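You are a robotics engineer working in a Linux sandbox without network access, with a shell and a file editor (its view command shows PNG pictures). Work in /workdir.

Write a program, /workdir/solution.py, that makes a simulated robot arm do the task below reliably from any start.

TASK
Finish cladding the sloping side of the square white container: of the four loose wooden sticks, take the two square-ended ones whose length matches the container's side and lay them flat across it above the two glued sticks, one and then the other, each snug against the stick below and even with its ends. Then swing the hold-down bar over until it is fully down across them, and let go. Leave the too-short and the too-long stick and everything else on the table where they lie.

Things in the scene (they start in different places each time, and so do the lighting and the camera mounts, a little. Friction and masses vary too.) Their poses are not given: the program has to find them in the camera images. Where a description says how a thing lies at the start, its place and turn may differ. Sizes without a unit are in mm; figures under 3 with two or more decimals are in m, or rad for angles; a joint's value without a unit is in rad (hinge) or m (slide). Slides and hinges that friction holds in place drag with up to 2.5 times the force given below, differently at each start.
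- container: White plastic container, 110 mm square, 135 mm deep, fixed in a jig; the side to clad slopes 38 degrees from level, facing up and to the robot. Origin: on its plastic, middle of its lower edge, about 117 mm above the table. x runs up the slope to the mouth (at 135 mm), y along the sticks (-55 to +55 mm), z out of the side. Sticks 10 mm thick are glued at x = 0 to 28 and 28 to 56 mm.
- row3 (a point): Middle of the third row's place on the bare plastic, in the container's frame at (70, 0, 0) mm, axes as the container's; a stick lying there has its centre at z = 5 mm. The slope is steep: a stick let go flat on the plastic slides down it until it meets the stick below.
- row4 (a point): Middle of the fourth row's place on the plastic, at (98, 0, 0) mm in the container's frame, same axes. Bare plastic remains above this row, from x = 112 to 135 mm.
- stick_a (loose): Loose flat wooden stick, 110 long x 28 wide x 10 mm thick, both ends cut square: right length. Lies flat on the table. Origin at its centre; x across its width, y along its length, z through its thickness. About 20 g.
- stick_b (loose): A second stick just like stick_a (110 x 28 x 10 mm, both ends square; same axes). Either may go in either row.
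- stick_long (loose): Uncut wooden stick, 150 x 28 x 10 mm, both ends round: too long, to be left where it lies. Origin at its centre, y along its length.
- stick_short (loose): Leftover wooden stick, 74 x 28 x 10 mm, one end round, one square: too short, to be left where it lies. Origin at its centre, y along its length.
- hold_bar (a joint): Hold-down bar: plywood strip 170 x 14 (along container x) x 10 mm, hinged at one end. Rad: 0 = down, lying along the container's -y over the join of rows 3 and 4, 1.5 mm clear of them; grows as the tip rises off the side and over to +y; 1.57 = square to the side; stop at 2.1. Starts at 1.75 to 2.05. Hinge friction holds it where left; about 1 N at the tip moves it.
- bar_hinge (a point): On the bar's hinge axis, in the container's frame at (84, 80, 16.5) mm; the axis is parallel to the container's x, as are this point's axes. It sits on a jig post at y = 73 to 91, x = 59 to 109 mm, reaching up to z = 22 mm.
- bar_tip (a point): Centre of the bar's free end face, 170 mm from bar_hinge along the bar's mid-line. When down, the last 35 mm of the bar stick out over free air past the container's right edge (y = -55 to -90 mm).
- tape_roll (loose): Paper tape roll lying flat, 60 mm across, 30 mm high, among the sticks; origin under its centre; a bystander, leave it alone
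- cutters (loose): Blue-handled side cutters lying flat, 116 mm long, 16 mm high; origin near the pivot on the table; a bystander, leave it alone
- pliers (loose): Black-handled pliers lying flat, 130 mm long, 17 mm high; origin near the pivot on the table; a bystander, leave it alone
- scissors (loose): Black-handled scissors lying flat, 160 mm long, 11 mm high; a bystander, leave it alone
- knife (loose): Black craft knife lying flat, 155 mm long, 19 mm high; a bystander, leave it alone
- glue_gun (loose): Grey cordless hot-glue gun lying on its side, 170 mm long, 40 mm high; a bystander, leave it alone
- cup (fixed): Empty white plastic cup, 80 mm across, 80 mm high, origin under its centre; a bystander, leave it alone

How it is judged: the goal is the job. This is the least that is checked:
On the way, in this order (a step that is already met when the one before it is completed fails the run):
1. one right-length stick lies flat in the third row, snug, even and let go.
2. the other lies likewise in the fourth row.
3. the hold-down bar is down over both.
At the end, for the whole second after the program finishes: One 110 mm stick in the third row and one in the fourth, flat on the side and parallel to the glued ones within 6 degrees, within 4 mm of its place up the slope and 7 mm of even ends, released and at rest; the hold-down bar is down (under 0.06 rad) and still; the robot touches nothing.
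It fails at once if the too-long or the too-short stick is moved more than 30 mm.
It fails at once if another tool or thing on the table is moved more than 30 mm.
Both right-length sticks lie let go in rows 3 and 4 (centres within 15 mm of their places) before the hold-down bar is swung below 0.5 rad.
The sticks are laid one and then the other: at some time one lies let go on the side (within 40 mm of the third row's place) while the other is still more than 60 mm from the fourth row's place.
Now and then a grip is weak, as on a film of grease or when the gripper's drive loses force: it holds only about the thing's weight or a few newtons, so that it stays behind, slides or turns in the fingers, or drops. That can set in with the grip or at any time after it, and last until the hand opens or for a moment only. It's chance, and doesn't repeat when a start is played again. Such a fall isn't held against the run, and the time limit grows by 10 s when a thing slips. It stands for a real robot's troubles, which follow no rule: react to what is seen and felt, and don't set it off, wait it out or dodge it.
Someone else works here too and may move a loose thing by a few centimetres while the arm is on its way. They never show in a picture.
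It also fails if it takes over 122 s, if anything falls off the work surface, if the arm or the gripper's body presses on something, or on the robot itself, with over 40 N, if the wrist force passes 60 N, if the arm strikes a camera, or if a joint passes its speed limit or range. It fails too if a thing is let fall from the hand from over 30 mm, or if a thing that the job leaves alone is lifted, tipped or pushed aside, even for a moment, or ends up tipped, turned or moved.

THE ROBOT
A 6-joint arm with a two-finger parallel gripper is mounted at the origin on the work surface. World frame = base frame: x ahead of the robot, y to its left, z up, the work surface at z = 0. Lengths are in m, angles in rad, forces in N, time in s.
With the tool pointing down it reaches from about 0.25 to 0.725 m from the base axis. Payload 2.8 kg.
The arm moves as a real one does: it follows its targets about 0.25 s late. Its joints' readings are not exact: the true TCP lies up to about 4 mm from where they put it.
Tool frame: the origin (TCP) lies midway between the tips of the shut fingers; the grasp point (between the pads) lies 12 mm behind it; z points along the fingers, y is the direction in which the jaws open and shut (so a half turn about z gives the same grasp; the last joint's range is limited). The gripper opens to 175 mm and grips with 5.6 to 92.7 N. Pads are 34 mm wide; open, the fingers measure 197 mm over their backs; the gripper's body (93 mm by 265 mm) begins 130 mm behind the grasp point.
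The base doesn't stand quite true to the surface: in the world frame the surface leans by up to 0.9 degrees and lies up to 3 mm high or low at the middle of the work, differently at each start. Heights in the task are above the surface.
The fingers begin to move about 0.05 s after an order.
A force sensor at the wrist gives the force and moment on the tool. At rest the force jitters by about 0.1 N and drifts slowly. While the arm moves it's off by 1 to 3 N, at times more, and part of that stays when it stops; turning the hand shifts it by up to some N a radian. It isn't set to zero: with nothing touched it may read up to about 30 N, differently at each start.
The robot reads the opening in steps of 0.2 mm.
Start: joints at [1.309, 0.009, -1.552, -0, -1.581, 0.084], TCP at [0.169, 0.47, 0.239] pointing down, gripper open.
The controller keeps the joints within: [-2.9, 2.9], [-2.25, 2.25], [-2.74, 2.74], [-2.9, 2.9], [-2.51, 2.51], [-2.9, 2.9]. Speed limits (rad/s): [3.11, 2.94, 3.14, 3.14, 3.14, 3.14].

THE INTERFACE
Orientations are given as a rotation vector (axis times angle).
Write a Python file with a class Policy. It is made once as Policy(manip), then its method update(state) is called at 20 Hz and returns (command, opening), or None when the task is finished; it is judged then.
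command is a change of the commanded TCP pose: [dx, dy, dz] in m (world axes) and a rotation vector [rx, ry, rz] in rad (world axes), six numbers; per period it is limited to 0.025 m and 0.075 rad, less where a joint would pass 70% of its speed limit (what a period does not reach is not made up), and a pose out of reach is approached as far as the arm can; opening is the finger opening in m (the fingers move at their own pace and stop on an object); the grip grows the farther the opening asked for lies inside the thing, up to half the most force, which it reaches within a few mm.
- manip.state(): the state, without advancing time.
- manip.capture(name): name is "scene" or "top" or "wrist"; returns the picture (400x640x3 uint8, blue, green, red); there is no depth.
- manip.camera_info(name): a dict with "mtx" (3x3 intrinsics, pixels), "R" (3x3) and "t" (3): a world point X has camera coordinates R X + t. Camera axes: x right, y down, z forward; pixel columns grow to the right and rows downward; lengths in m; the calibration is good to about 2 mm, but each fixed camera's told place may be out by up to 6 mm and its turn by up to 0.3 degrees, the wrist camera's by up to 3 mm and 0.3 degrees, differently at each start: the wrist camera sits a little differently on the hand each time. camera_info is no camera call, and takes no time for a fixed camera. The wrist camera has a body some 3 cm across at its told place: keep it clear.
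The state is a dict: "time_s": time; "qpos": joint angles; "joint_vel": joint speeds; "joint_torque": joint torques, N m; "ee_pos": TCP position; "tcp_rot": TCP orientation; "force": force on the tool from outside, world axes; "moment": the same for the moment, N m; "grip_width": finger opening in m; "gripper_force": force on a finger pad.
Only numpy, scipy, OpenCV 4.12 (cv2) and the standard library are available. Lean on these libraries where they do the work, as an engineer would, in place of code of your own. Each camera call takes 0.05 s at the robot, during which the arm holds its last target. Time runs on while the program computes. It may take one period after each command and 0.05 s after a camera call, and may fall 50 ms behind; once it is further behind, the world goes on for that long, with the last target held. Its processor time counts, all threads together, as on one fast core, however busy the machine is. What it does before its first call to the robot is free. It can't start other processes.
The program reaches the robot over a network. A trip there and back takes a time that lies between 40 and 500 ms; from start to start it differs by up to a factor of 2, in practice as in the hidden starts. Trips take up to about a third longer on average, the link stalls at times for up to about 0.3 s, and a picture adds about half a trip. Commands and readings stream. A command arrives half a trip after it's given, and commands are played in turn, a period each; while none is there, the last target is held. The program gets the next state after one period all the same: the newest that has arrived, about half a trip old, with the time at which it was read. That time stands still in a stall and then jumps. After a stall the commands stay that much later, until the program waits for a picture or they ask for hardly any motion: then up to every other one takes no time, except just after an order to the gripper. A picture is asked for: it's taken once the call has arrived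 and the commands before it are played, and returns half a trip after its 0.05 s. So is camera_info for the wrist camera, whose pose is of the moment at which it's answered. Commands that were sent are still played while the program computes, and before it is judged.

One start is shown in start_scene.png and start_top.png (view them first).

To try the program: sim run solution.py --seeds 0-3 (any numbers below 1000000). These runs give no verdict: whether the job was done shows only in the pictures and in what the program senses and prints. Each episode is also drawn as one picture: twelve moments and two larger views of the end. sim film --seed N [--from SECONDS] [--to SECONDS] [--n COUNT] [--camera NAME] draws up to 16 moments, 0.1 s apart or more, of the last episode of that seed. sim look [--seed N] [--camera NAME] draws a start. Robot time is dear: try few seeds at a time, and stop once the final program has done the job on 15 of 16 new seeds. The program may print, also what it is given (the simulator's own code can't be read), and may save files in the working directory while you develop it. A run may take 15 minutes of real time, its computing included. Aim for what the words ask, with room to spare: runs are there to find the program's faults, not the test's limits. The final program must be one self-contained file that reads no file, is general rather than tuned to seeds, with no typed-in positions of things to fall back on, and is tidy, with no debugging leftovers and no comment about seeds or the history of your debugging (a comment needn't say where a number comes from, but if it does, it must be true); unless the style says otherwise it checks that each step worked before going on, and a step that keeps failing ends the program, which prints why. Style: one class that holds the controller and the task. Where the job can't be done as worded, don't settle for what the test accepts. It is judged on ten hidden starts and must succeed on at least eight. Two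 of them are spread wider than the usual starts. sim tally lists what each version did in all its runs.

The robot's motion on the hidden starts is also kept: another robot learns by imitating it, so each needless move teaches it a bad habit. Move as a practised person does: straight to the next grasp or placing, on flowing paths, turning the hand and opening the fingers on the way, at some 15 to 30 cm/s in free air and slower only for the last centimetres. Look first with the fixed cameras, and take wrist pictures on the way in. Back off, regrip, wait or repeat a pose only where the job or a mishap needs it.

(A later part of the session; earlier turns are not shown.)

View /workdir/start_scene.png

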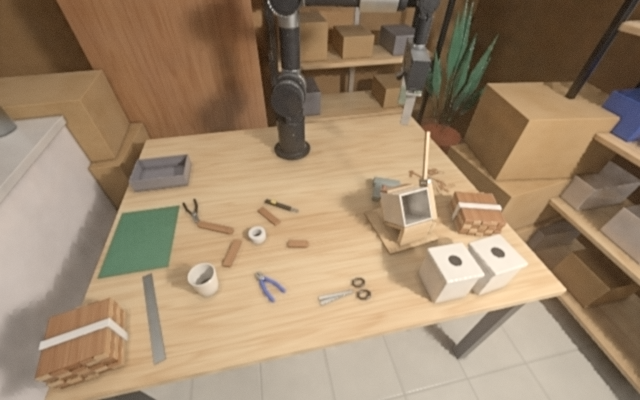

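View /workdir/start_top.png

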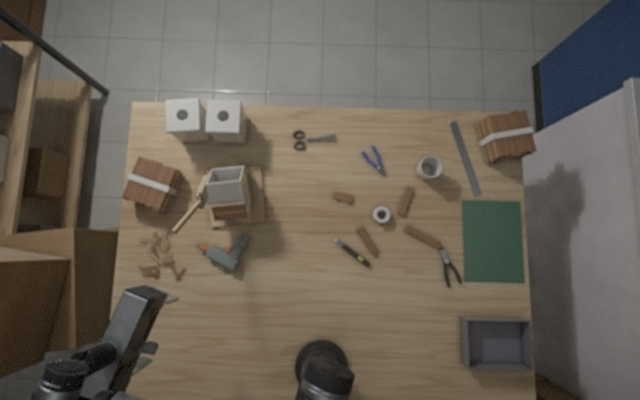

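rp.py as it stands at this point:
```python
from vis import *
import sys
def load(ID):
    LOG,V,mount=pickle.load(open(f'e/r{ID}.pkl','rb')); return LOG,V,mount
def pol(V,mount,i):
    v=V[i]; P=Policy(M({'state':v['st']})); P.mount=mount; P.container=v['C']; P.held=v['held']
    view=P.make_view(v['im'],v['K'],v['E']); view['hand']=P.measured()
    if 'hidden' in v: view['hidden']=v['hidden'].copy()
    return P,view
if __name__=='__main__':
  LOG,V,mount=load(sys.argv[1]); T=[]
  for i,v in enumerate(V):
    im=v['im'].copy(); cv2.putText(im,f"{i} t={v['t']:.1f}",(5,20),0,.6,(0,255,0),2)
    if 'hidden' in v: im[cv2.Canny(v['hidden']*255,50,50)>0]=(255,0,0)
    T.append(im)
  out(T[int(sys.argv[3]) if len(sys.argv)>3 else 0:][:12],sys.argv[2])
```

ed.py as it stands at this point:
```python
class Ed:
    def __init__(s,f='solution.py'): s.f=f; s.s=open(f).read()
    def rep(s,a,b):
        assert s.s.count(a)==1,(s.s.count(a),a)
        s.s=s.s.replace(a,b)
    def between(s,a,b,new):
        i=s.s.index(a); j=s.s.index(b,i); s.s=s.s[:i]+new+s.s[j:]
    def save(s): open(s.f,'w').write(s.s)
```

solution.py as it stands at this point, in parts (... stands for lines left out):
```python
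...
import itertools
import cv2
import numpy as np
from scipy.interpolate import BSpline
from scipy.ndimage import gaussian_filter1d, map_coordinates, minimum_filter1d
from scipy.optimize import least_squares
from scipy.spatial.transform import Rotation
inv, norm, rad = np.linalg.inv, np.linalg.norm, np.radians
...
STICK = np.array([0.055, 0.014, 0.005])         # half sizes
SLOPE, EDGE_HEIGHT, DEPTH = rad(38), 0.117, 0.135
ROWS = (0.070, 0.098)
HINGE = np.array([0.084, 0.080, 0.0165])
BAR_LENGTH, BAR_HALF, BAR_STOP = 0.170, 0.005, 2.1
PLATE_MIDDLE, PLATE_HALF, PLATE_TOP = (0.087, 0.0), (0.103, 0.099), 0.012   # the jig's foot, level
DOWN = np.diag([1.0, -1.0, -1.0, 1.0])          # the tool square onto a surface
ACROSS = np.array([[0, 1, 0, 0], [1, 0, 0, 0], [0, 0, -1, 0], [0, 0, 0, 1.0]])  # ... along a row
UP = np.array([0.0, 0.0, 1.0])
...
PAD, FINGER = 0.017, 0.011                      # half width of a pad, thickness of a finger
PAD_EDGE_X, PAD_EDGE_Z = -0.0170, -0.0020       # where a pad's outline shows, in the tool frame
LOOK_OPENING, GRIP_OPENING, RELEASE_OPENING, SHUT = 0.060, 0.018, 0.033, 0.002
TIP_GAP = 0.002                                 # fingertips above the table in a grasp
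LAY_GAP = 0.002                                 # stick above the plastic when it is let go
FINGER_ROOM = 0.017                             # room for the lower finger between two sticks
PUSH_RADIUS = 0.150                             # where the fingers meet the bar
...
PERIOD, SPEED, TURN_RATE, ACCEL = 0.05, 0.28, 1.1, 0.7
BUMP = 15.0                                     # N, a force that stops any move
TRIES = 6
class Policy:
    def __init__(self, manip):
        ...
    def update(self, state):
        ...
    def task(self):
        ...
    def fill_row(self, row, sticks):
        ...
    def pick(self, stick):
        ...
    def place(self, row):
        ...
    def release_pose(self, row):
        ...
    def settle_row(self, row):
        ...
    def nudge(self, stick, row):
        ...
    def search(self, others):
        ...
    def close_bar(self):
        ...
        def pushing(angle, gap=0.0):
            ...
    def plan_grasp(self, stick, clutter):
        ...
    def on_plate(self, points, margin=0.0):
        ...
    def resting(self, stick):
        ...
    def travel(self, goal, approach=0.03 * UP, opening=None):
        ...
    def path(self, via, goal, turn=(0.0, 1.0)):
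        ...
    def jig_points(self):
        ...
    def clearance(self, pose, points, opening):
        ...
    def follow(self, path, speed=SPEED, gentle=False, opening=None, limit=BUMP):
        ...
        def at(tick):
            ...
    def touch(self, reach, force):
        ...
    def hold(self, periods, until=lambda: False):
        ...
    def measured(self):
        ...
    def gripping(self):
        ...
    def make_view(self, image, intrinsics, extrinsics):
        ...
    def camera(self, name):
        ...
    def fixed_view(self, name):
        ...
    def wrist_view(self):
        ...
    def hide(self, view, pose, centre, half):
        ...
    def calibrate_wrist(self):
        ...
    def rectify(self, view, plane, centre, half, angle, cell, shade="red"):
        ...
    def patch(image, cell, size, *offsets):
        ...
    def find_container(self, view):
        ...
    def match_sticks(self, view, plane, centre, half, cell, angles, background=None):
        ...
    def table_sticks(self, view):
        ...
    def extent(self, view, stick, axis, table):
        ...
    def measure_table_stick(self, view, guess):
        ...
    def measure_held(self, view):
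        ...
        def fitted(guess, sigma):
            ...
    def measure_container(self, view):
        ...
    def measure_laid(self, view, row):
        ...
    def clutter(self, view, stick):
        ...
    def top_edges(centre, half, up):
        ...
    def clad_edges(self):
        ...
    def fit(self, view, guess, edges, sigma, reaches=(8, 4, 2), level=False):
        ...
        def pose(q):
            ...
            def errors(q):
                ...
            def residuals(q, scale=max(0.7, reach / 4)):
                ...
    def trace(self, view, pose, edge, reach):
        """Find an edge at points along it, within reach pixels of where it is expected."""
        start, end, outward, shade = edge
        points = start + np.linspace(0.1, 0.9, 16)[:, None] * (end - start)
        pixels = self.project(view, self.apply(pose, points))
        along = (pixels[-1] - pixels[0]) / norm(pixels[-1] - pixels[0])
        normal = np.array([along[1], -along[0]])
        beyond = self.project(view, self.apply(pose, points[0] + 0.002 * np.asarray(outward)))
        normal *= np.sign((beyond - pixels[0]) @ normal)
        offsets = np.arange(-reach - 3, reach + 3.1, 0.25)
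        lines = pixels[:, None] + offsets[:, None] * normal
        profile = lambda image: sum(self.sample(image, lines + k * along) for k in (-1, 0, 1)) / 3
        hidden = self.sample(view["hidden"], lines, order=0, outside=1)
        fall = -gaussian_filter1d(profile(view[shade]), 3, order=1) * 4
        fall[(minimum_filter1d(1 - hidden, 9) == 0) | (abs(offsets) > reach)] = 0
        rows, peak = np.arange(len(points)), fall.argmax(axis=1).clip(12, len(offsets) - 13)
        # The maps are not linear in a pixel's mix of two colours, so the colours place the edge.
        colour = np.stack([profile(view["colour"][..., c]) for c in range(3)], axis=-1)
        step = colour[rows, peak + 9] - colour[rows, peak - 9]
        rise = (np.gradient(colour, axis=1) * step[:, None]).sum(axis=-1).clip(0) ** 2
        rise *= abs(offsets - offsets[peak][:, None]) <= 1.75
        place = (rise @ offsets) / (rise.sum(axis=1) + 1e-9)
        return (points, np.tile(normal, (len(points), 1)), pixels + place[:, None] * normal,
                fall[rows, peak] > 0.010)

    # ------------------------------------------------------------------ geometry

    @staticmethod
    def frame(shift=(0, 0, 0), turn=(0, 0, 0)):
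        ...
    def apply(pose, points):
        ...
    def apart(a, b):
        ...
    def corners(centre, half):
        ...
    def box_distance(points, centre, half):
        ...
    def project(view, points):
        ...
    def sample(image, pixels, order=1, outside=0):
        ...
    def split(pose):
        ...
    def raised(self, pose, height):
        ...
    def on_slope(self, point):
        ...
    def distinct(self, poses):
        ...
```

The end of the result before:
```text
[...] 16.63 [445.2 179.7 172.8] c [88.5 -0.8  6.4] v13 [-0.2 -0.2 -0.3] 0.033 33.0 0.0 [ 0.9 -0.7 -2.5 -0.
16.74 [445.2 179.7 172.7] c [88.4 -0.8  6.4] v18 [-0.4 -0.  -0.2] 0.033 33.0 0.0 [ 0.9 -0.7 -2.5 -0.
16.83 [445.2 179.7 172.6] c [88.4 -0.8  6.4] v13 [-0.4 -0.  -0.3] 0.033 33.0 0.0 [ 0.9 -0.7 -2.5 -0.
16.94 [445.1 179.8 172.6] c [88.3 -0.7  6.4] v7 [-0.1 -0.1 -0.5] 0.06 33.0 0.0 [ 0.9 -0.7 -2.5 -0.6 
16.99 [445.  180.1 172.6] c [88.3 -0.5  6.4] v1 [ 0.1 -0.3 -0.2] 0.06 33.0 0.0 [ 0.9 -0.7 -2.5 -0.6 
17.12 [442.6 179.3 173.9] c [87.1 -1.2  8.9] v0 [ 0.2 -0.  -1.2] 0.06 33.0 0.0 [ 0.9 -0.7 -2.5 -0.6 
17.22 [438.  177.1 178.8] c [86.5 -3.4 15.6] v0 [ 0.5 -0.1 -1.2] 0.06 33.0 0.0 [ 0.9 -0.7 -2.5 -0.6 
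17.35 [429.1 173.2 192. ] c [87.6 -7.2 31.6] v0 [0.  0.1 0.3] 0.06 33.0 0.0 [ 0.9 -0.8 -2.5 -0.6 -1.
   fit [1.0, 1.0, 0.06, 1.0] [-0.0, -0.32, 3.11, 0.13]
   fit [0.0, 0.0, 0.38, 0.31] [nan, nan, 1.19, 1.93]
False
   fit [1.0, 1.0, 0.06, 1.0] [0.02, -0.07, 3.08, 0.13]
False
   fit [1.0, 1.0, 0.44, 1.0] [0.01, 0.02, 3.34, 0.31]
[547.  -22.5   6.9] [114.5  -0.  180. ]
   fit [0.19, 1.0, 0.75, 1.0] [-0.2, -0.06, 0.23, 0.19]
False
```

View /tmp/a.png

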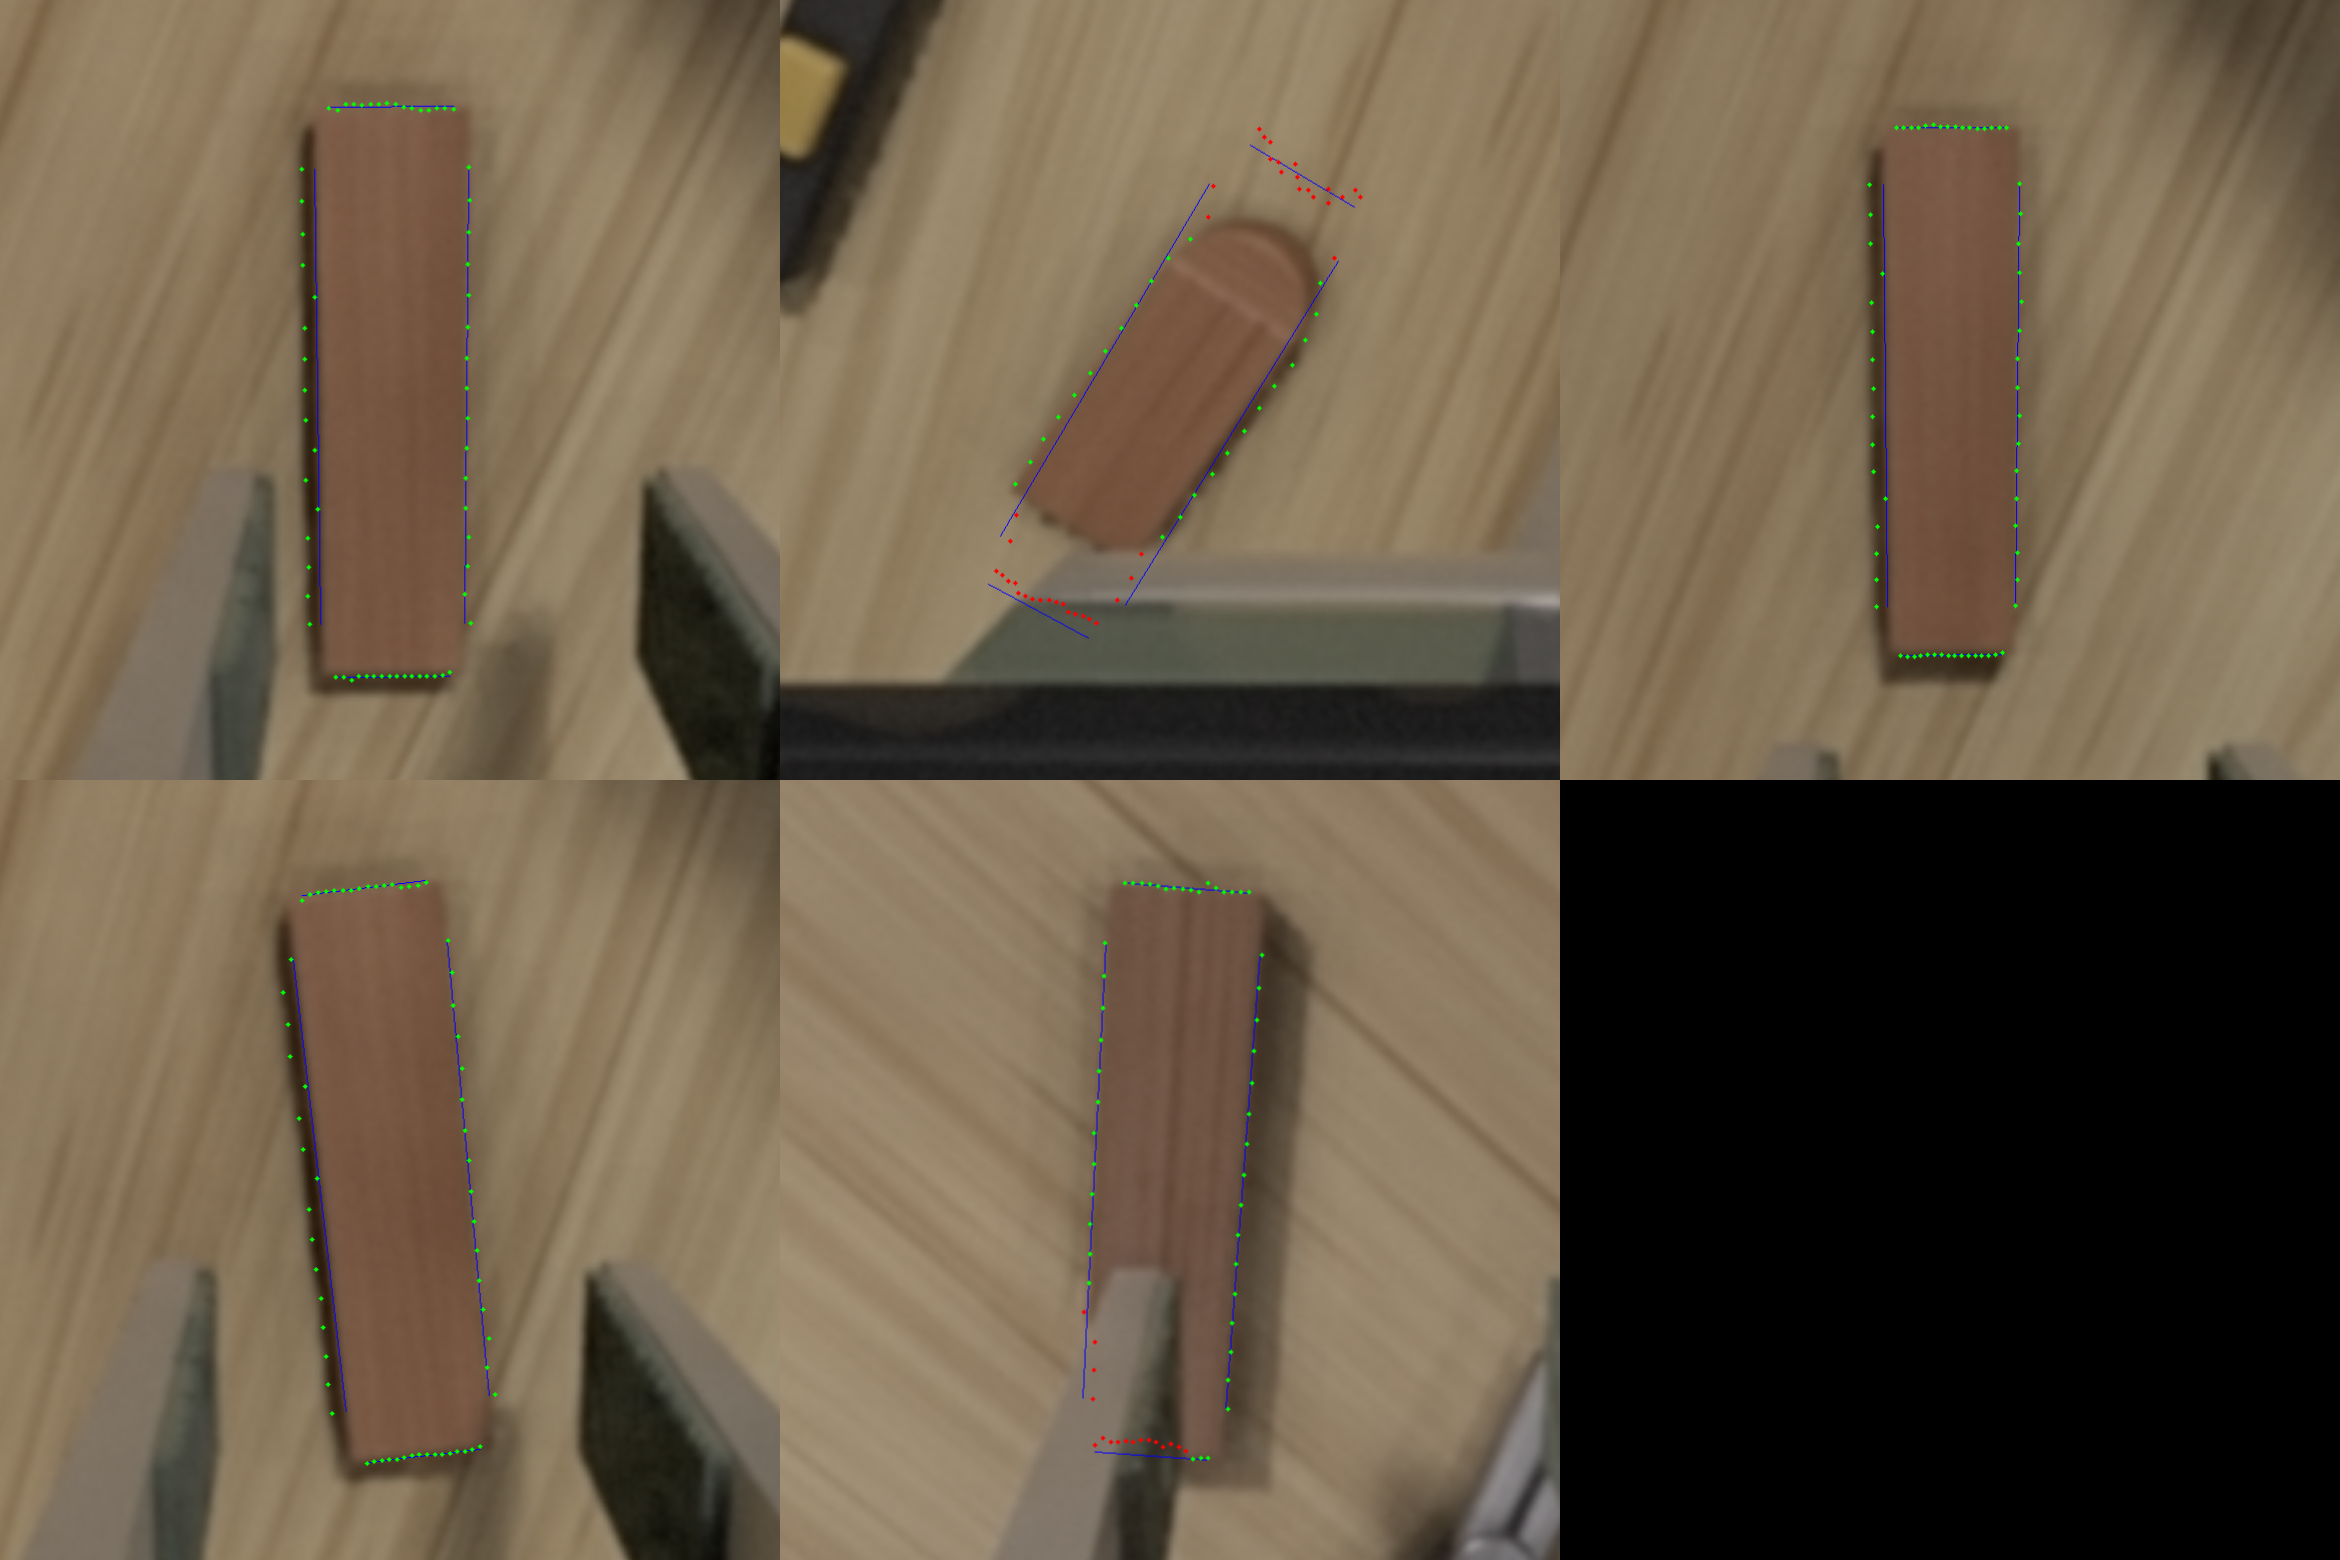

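```bash
cd /workdir; cat > t12.py <<'E'
from rp import *
import glob
R={}
for f in sorted(glob.glob('e/r*.pkl')):
  ID=f[3:-4]; LOG,V,mount=load(ID)
  if ID=='3102': continue
  for i,w in enumerate(V):
    if 'hidden' not in w: continue
    P,v=pol(V,mount,i); loc=(inv(P.container)@v['hand']); of=P.fit; S=[]
    def fit(*a,**k):
        r=of(*a,**k); S.append(np.round(r[1],1).tolist()); return r
    P.fit=fit
    if loc[2,2]<-.9 and abs(loc[1,3])<.07:
        if P.held is not None: h=P.measure_held(v); R[ID,i,'held']=h[:3,3]*1e3,S[-1]
        C=P.container; P.measure_container(v); R[ID,i,'cont']=(inv(V[-1]['C'])@P.container@[.1,0,0,1])[:3]*1e3,S[-1]
    elif v['hand'][2,3]<.12:
        S.append(0); r=P.measure_table_stick(v,P.measured()@P.frame([.025,0,.052])); R[ID,i,'tab']=(r[:3,3]*1e3 if r is not None else np.zeros(3)),S[min(1,len(S)-1)]
if sys.argv[1]=='a': pickle.dump(R,open('/tmp/R.pkl','wb'))
else:
    R0=pickle.load(open('/tmp/R.pkl','rb'))
    for k in sorted(R,key=lambda k:k[2]): print(*k,R[k][0],'d',R[k][0]-R0[k][0],R0[k][1],R[k][1])
E
python3 t12.py a; python3 - <<'E'
from ed import Ed
e=Ed()
e.between('''        fall = -gaussian''','''        step = colour[rows''','''        colour = np.stack([profile(view["colour"][..., c]) for c in range(3)], axis=-1)
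        falling = lambda values: -4 * gaussian_filter1d(values, 3, order=1)
        level = profile(view[shade])
        fall = falling(level)
        if shade == "red":      # deep shadow next to a stick is as red as the stick, but darker
            on_stick = np.roll(level, 10, axis=1) > np.percentile(level, 85, axis=1)[:, None] - 0.04
            fall += 0.2 * on_stick * (falling(np.log(colour.sum(axis=-1) + 10)) - 0.05).clip(0)
        fall[(minimum_filter1d(1 - hidden, 9) == 0) | (abs(offsets) > reach)] = 0
        rows, peak = np.arange(len(points)), fall.argmax(axis=1).clip(12, len(offsets) - 13)
        # The maps are not linear in a pixel's mix of two colours, so the colours place the edge.
''')
e.save()
E
python3 t12.py b
```

```text
110201 3 cont [100.3   0.4   0.2] d [-0.  -0.  -0.1] [1.0, 1.0, 1.0, 0.4] [1.0, 1.0, 1.0, 0.3]
110201 4 cont [100.8   1.3   2.1] d [0.1 1.9 0.6] [1.0, 0.4, 1.0, 0.8] [1.0, 0.4, 0.7, 0.8]
110201 6 cont [100.   0.   0.] d [0. 0. 0.] [1.0, 1.0, 1.0, 0.1] [1.0, 1.0, 1.0, 0.1]
110201 7 cont [101.    0.4   2.2] d [0. 0. 0.] [1.0, 0.8, 1.0, 1.0] [1.0, 0.8, 1.0, 1.0]
12385 3 cont [99.5  1.3 -0.4] d [0. 0. 0.] [1.0, 1.0, 1.0, 0.5] [1.0, 1.0, 1.0, 0.5]
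12385 4 cont [99.5 -0.2 -0.4] d [0. 0. 0.] [1.0, 0.4, 1.0, 0.8] [1.0, 0.4, 1.0, 0.8]
12385 5 cont [99.6 -0.2 -0. ] d [0. 0. 0.] [1.0, 0.4, 1.0, 0.8] [1.0, 0.4, 1.0, 0.8]
12385 7 cont [98.5  1.3 -0.9] d [0. 0. 0.] [1.0, 1.0, 1.0, 0.0] [1.0, 1.0, 1.0, 0.0]
12385 8 cont [100.  -0.  -0.] d [0. 0. 0.] [1.0, 0.8, 1.0, 1.0] [1.0, 0.8, 1.0, 1.0]
12385 9 cont [99.6  0.3 -0.3] d [0. 0. 0.] [1.0, 0.8, 1.0, 1.0] [1.0, 0.8, 1.0, 1.0]
16622 3 cont [100.5   0.8   1.1] d [-0.  -0.  -0.2] [1.0, 1.0, 1.0, 0.5] [1.0, 0.9, 1.0, 0.5]
16622 4 cont [100.7  -0.7   2.1] d [0.  0.3 0.2] [1.0, 0.4, 1.0, 0.7] [1.0, 0.4, 0.6, 0.8]
16622 6 cont [100.   0.  -0.] d [0. 0. 0.] [1.0, 1.0, 1.0, 0.1] [1.0, 1.0, 1.0, 0.1]
16622 7 cont [100.9   0.2   2. ] d [-0. -0.  0.] [1.0, 0.8, 1.0, 1.0] [1.0, 0.8, 1.0, 1.0]
35151 3 cont [100.4   0.6   0.5] d [0. 0. 0.] [1.0, 1.0, 1.0, 0.6] [1.0, 1.0, 1.0, 0.6]
35151 4 cont [100.7  -0.5   1.1] d [0. 0. 0.] [1.0, 0.5, 1.0, 0.8] [1.0, 0.5, 1.0, 0.8]
35151 6 cont [100.  -0.  -0.] d [0. 0. 0.] [1.0, 1.0, 1.0, 0.1] [1.0, 1.0, 1.0, 0.1]
35151 7 cont [101.1   0.2   1.2] d [0. 0. 0.] [1.0, 0.9, 1.0, 1.0] [1.0, 0.9, 1.0, 1.0]
38045 3 cont [100.    0.4  -0.3] d [-0.   0.  -0.1] [1.0, 1.0, 1.0, 0.1] [1.0, 1.0, 1.0, 0.1]
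38045 4 cont [100.3  -0.7  -0.3] d [ 0.1 -0.  -0.2] [1.0, 0.4, 1.0, 0.8] [1.0, 0.4, 0.8, 0.8]
38045 9 cont [100.2   0.1  -0.1] d [ 0.  -0.  -0.2] [1.0, 1.0, 1.0, 0.6] [1.0, 1.0, 1.0, 0.6]
38045 10 cont [100.1  -0.7   0.8] d [ 0.1  0.1 -0.1] [1.0, 0.4, 1.0, 0.8] [1.0, 0.4, 0.6, 0.8]
38045 12 cont [100.   0.  -0.] d [0. 0. 0.] [1.0, 1.0, 1.0, 0.1] [1.0, 1.0, 1.0, 0.1]
38045 13 cont [100.4  -0.2   1. ] d [ 0.  -0.1 -0.2] [1.0, 0.9, 0.9, 1.0] [1.0, 0.9, 0.9, 1.0]
41626 3 cont [98.7  0.7 -1.6] d [ 0. -0.  0.] [1.0, 1.0, 1.0, 0.0] [1.0, 1.0, 1.0, 0.0]
41626 4 cont [99.8 -0.7 -0.2] d [ 0.1  0.5 -0.2] [0.9, 0.4, 1.0, 0.7] [1.0, 0.4, 0.8, 0.7]
41626 6 cont [100.  -0.   0.] d [0. 0. 0.] [1.0, 1.0, 1.0, 0.1] [1.0, 1.0, 1.0, 0.1]
41626 7 cont [100.6  -0.1   0.9] d [0. 0. 0.] [1.0, 0.9, 1.0, 0.9] [1.0, 0.9, 1.0, 0.9]
51203 3 cont [100.2   1.1   0. ] d [-0.1  0.  -0.2] [1.0, 1.0, 1.0, 0.0] [1.0, 1.0, 1.0, 0.0]
51203 4 cont [100.6   1.1   1. ] d [ 0.1 -0.3 -0.4] [1.0, 0.4, 1.0, 0.8] [1.0, 0.4, 1.0, 0.8]
51203 10 cont [99.8  0.  -0.6] d [-0.2  0.  -0.6] [1.0, 1.0, 1.0, 0.1] [1.0, 1.0, 1.0, 0.1]
51203 11 cont [101.1   0.5   0.8] d [-0. -0. -0.] [1.0, 0.8, 1.0, 1.0] [1.0, 0.8, 1.0, 1.0]
5896 3 cont [99.8  0.3 -0. ] d [ 0.  0. -0.] [0.8, 1.0, 1.0, 0.6] [0.9, 1.0, 1.0, 0.6]
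5896 4 cont [100.3  -1.3   1. ] d [ 0.  0. -0.] [0.9, 0.4, 1.0, 0.7] [0.9, 0.4, 1.0, 0.7]
5896 6 cont [100.   0.   0.] d [-0.  0.  0.] [0.8, 1.0, 1.0, 0.1] [0.9, 1.0, 1.0, 0.1]
5896 7 cont [100.4   0.4   1.3] d [0. 0. 0.] [0.7, 0.8, 1.0, 0.9] [0.7, 0.8, 1.0, 0.9]
89977 4 cont [100.8   0.2   1.8] d [-0. -0. -0.] [1.0, 1.0, 1.0, 0.4] [1.0, 1.0, 1.0, 0.4]
89977 5 cont [101.    0.4   2.4] d [-0.  -0.2 -0.1] [1.0, 0.4, 0.9, 0.8] [1.0, 0.4, 0.9, 0.8]
89977 7 cont [100.  -0.  -0.] d [0. 0. 0.] [1.0, 1.0, 1.0, 0.1] [1.0, 1.0, 1.0, 0.1]
89977 8 cont [101.3   0.5   2.8] d [-0.  0. -0.] [1.0, 0.8, 0.9, 1.0] [1.0, 0.8, 0.9, 1.0]
94180 3 cont [99.7  0.7 -1. ] d [0. 0. 0.] [1.0, 1.0, 1.0, 0.6] [1.0, 1.0, 1.0, 0.6]
94180 4 cont [100.6   2.5   0.5] d [0.3 2.7 1.2] [1.0, 0.4, 1.0, 0.8] [1.0, 0.4, 1.0, 0.8]
94180 9 cont [100.2  -0.   -0.3] d [0. 0. 0.] [1.0, 1.0, 1.0, 0.6] [1.0, 1.0, 1.0, 0.6]
94180 10 cont [100.3   1.7   0.5] d [0.2 1.3 0.8] [1.0, 0.4, 1.0, 0.8] [1.0, 0.4, 1.0, 0.8]
94180 14 cont [100.4   0.3  -0.2] d [0. 0. 0.] [1.0, 1.0, 1.0, 0.6] [1.0, 1.0, 1.0, 0.6]
94180 15 cont [100.4   2.3   1.1] d [0.3 2.9 1.7] [1.0, 0.4, 1.0, 0.8] [0.9, 0.4, 1.0, 0.8]
94180 17 cont [100.  -0.  -0.] d [0. 0. 0.] [1.0, 1.0, 1.0, 0.1] [1.0, 1.0, 1.0, 0.1]
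94180 18 cont [100.6   0.3   0. ] d [0. 0. 0.] [1.0, 0.8, 1.0, 1.0] [1.0, 0.8, 1.0, 1.0]
110201 3 held [ 0.1 -0.5 -1.7] d [-0.  0.  0.] [0.9, 1.0, 0.2, 0.5] [0.9, 1.0, 0.2, 0.5]
110201 6 held [ 0.  -0.2 -2.6] d [-0.   0.1  0.1] [0.9, 1.0, 0.2, 0.6] [0.9, 1.0, 0.3, 0.6]
12385 3 held [ 0.4 -0.5 -3.1] d [0. 0. 0.] [0.9, 1.0, 0.3, 0.6] [0.9, 1.0, 0.3, 0.6]
12385 7 held [ 0.4 -0.6 -3.6] d [0. 0. 0.] [1.0, 1.0, 0.3, 0.6] [1.0, 1.0, 0.3, 0.6]
16622 3 held [-1.  -0.6 -2.8] d [ 0. -0. -0.] [0.0, 1.0, 0.2, 0.6] [0.0, 1.0, 0.2, 0.6]
16622 6 held [ 0.9 -0.4 -2.9] d [0.9 0.  0. ] [0.0, 1.0, 0.3, 0.6] [0.0, 1.0, 0.3, 0.6]
35151 3 held [ 0.2 -0.4 -2.9] d [0. 0. 0.] [0.9, 1.0, 0.3, 0.6] [0.9, 1.0, 0.3, 0.6]
35151 6 held [ 0.7 -0.5 -1.7] d [-0. -0.  0.] [0.8, 1.0, 0.3, 0.6] [0.8, 1.0, 0.3, 0.6]
38045 3 held [-0.4 -0.5 -1.6] d [ 0.  0. -0.] [0.9, 1.0, 0.2, 0.5] [0.9, 1.0, 0.2, 0.5]
38045 9 held [ 0.1 -0.4 -2.9] d [0. 0. 0.] [0.9, 1.0, 0.2, 0.5] [0.9, 1.0, 0.2, 0.5]
38045 12 held [-0.3 -0.3 -1.7] d [0. 0. 0.] [0.9, 1.0, 0.3, 0.5] [0.9, 1.0, 0.3, 0.5]
41626 3 held [34.8  0.   4.6] d [-0.   0.2  0.1] [0.9, 1.0, 0.7, 0.6] [0.9, 1.0, 0.7, 0.5]
41626 6 held [-0.6 -0.3 -3.3] d [ 0.3 -0.  -0.3] [0.9, 1.0, 0.2, 0.6] [0.9, 0.6, 0.2, 0.6]
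51203 3 held [ 1.1 -0.5 -2.9] d [-0.   0.1  0. ] [0.9, 1.0, 0.3, 0.6] [0.9, 1.0, 0.3, 0.6]
51203 10 held [-0.5 -0.5 -2.8] d [-0.   0.1  0. ] [0.9, 1.0, 0.2, 0.6] [0.9, 1.0, 0.2, 0.6]
5896 3 held [ 0.5 -0.5 -3.3] d [0. 0. 0.] [0.9, 1.0, 0.2, 0.6] [0.9, 1.0, 0.2, 0.6]
5896 6 held [-0.4 -0.5 -1.5] d [ 0. -0. -0.] [0.9, 1.0, 0.2, 0.6] [0.9, 1.0, 0.2, 0.6]
89977 4 held [ 1.1 -0.3 -2.6] d [0. 0. 0.] [0.9, 1.0, 0.3, 0.6] [0.9, 1.0, 0.3, 0.6]
89977 7 held [ 0.4 -0.4 -2.6] d [0. 0. 0.] [0.9, 1.0, 0.3, 0.6] [0.9, 1.0, 0.3, 0.6]
94180 3 held [-0.8 -0.4 -2.9] d [0. 0. 0.] [0.0, 1.0, 0.2, 0.6] [0.0, 1.0, 0.2, 0.6]
94180 9 held [ 1.  -0.2 -3. ] d [0. 0. 0.] [0.9, 1.0, 0.3, 0.6] [0.9, 1.0, 0.3, 0.6]
94180 14 held [ 0.4 -0.2 -2.8] d [0. 0. 0.] [0.5, 1.0, 0.3, 0.6] [0.5, 1.0, 0.3, 0.6]
94180 17 held [-0.2 -0.3 -2. ] d [ 0.1  0.  -0.1] [0.9, 1.0, 0.2, 0.5] [0.9, 0.8, 0.2, 0.4]
110201 2 tab [ 423.9 -322.4    5.6] d [ 0.   0.  -0.7] [1.0, 1.0, 1.0, 0.5] [1.0, 1.0, 1.0, 0.8]
110201 5 tab [ 624.4 -350.3    8.8] d [-0.5  0.  -1.2] [0.9, 1.0, 1.0, 0.8] [0.9, 1.0, 1.0, 1.0]
12385 2 tab [ 524.5 -376.1    5.1] d [ 0.2  0.2 -0.2] [1.0, 1.0, 1.0, 1.0] [1.0, 1.0, 1.0, 1.0]
12385 6 tab [495.5 -45.2   2.8] d [-0.   0.2 -0.8] [1.0, 1.0, 1.0, 1.0] [1.0, 1.0, 1.0, 1.0]
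16622 2 tab [ 518.5 -364.6    1.9] d [-0.   0.2  0. ] [1.0, 1.0, 1.0, 1.0] [1.0, 1.0, 1.0, 1.0]
16622 5 tab [503.2 -73.3   0.7] d [ 0.4  0.  -1.9] [0.8, 0.9, 0.6, 1.0] [1.0, 1.0, 1.0, 1.0]
35151 2 tab [680.2 -15.8   2.9] d [-0.2  0.1 -0. ] [1.0, 1.0, 1.0, 1.0] [1.0, 1.0, 1.0, 1.0]
35151 5 tab [567.1   4.7   1. ] d [-0.   0.  -0.3] [1.0, 1.0, 1.0, 1.0] [1.0, 1.0, 1.0, 1.0]
38045 2 tab [0. 0. 0.] d [-356.9  240.2    1.2] [0.9, 1.0, 0.5, 1.0] [0.9, 1.0, 0.2, 1.0]
38045 8 tab [408.2  93.1  -4.5] d [ 1.3  0.1 -1.6] [0.9, 1.0, 0.7, 0.6] [0.9, 1.0, 1.0, 1.0]
38045 11 tab [420.2 -86.6  -1.5] d [-0.7  0.7 -1.9] [0.9, 1.0, 1.0, 1.0] [0.6, 1.0, 1.0, 0.9]
41626 2 tab [534.3 -85.9   6.2] d [ 0. -0. -0.] [1.0, 1.0, 1.0, 0.9] [1.0, 1.0, 1.0, 0.9]
41626 5 tab [ 637.  -149.2    4.9] d [-0.1 -0.  -0.2] [1.0, 1.0, 1.0, 1.0] [1.0, 1.0, 1.0, 1.0]
51203 2 tab [ 522.7 -424.2    7.3] d [ 0.6 -0.1 -1.8] [1.0, 0.9, 0.7, 0.9] [1.0, 0.9, 0.6, 1.0]
51203 5 tab [547.2 -23.    6.3] d [547.2 -23.    6.3] [1.0, 1.0, 0.1, 1.0] [1.0, 1.0, 1.0, 1.0]
51203 6 tab [547.4 -23.5   6.1] d [547.4 -23.5   6.1] [1.0, 1.0, 0.2, 1.0] [1.0, 1.0, 1.0, 1.0]
51203 9 tab [547.1 -22.5   6. ] d [ 0.1  0.  -0.9] [1.0, 1.0, 0.4, 1.0] [1.0, 1.0, 1.0, 1.0]
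5896 2 tab [ 430.7 -346.     5.3] d [ 430.7 -346.     5.3] [1.0, 1.0, 0.1, 1.0] [1.0, 1.0, 1.0, 1.0]
5896 5 tab [ 547.7 -127.4    6.2] d [-0.1  0.3 -1.8] [1.0, 1.0, 1.0, 1.0] [0.9, 1.0, 1.0, 1.0]
89977 2 tab [0. 0. 0.] d [0. 0. 0.] [0.2, 1.0, 0.8, 1.0] [0.2, 1.0, 0.8, 1.0]
89977 3 tab [ 316.7 -370.3    4.7] d [-0.1  0.3 -1.2] [1.0, 1.0, 1.0, 1.0] [1.0, 1.0, 1.0, 1.0]
89977 6 tab [ 623.5 -232.     6.6] d [-0.1  0.1 -1.2] [1.0, 1.0, 1.0, 1.0] [1.0, 1.0, 1.0, 1.0]
94180 2 tab [ 567.5 -420.6    5. ] d [-0.1  0.4 -1.1] [1.0, 1.0, 1.0, 0.9] [0.9, 1.0, 0.9, 0.9]
94180 8 tab [464.1 162.6   3.5] d [ 0.1 -0.  -0.9] [1.0, 1.0, 0.9, 1.0] [1.0, 0.9, 0.9, 1.0]
94180 13 tab [413.6 148.4   4.5] d [ 0.2 -0.1 -0.8] [1.0, 1.0, 1.0, 1.0] [1.0, 1.0, 1.0, 1.0]
94180 16 tab [ 579.3 -134.5    6.2] d [-0.1  0.1 -0.4] [1.0, 1.0, 1.0, 1.0] [1.0, 1.0, 1.0, 1.0]
```

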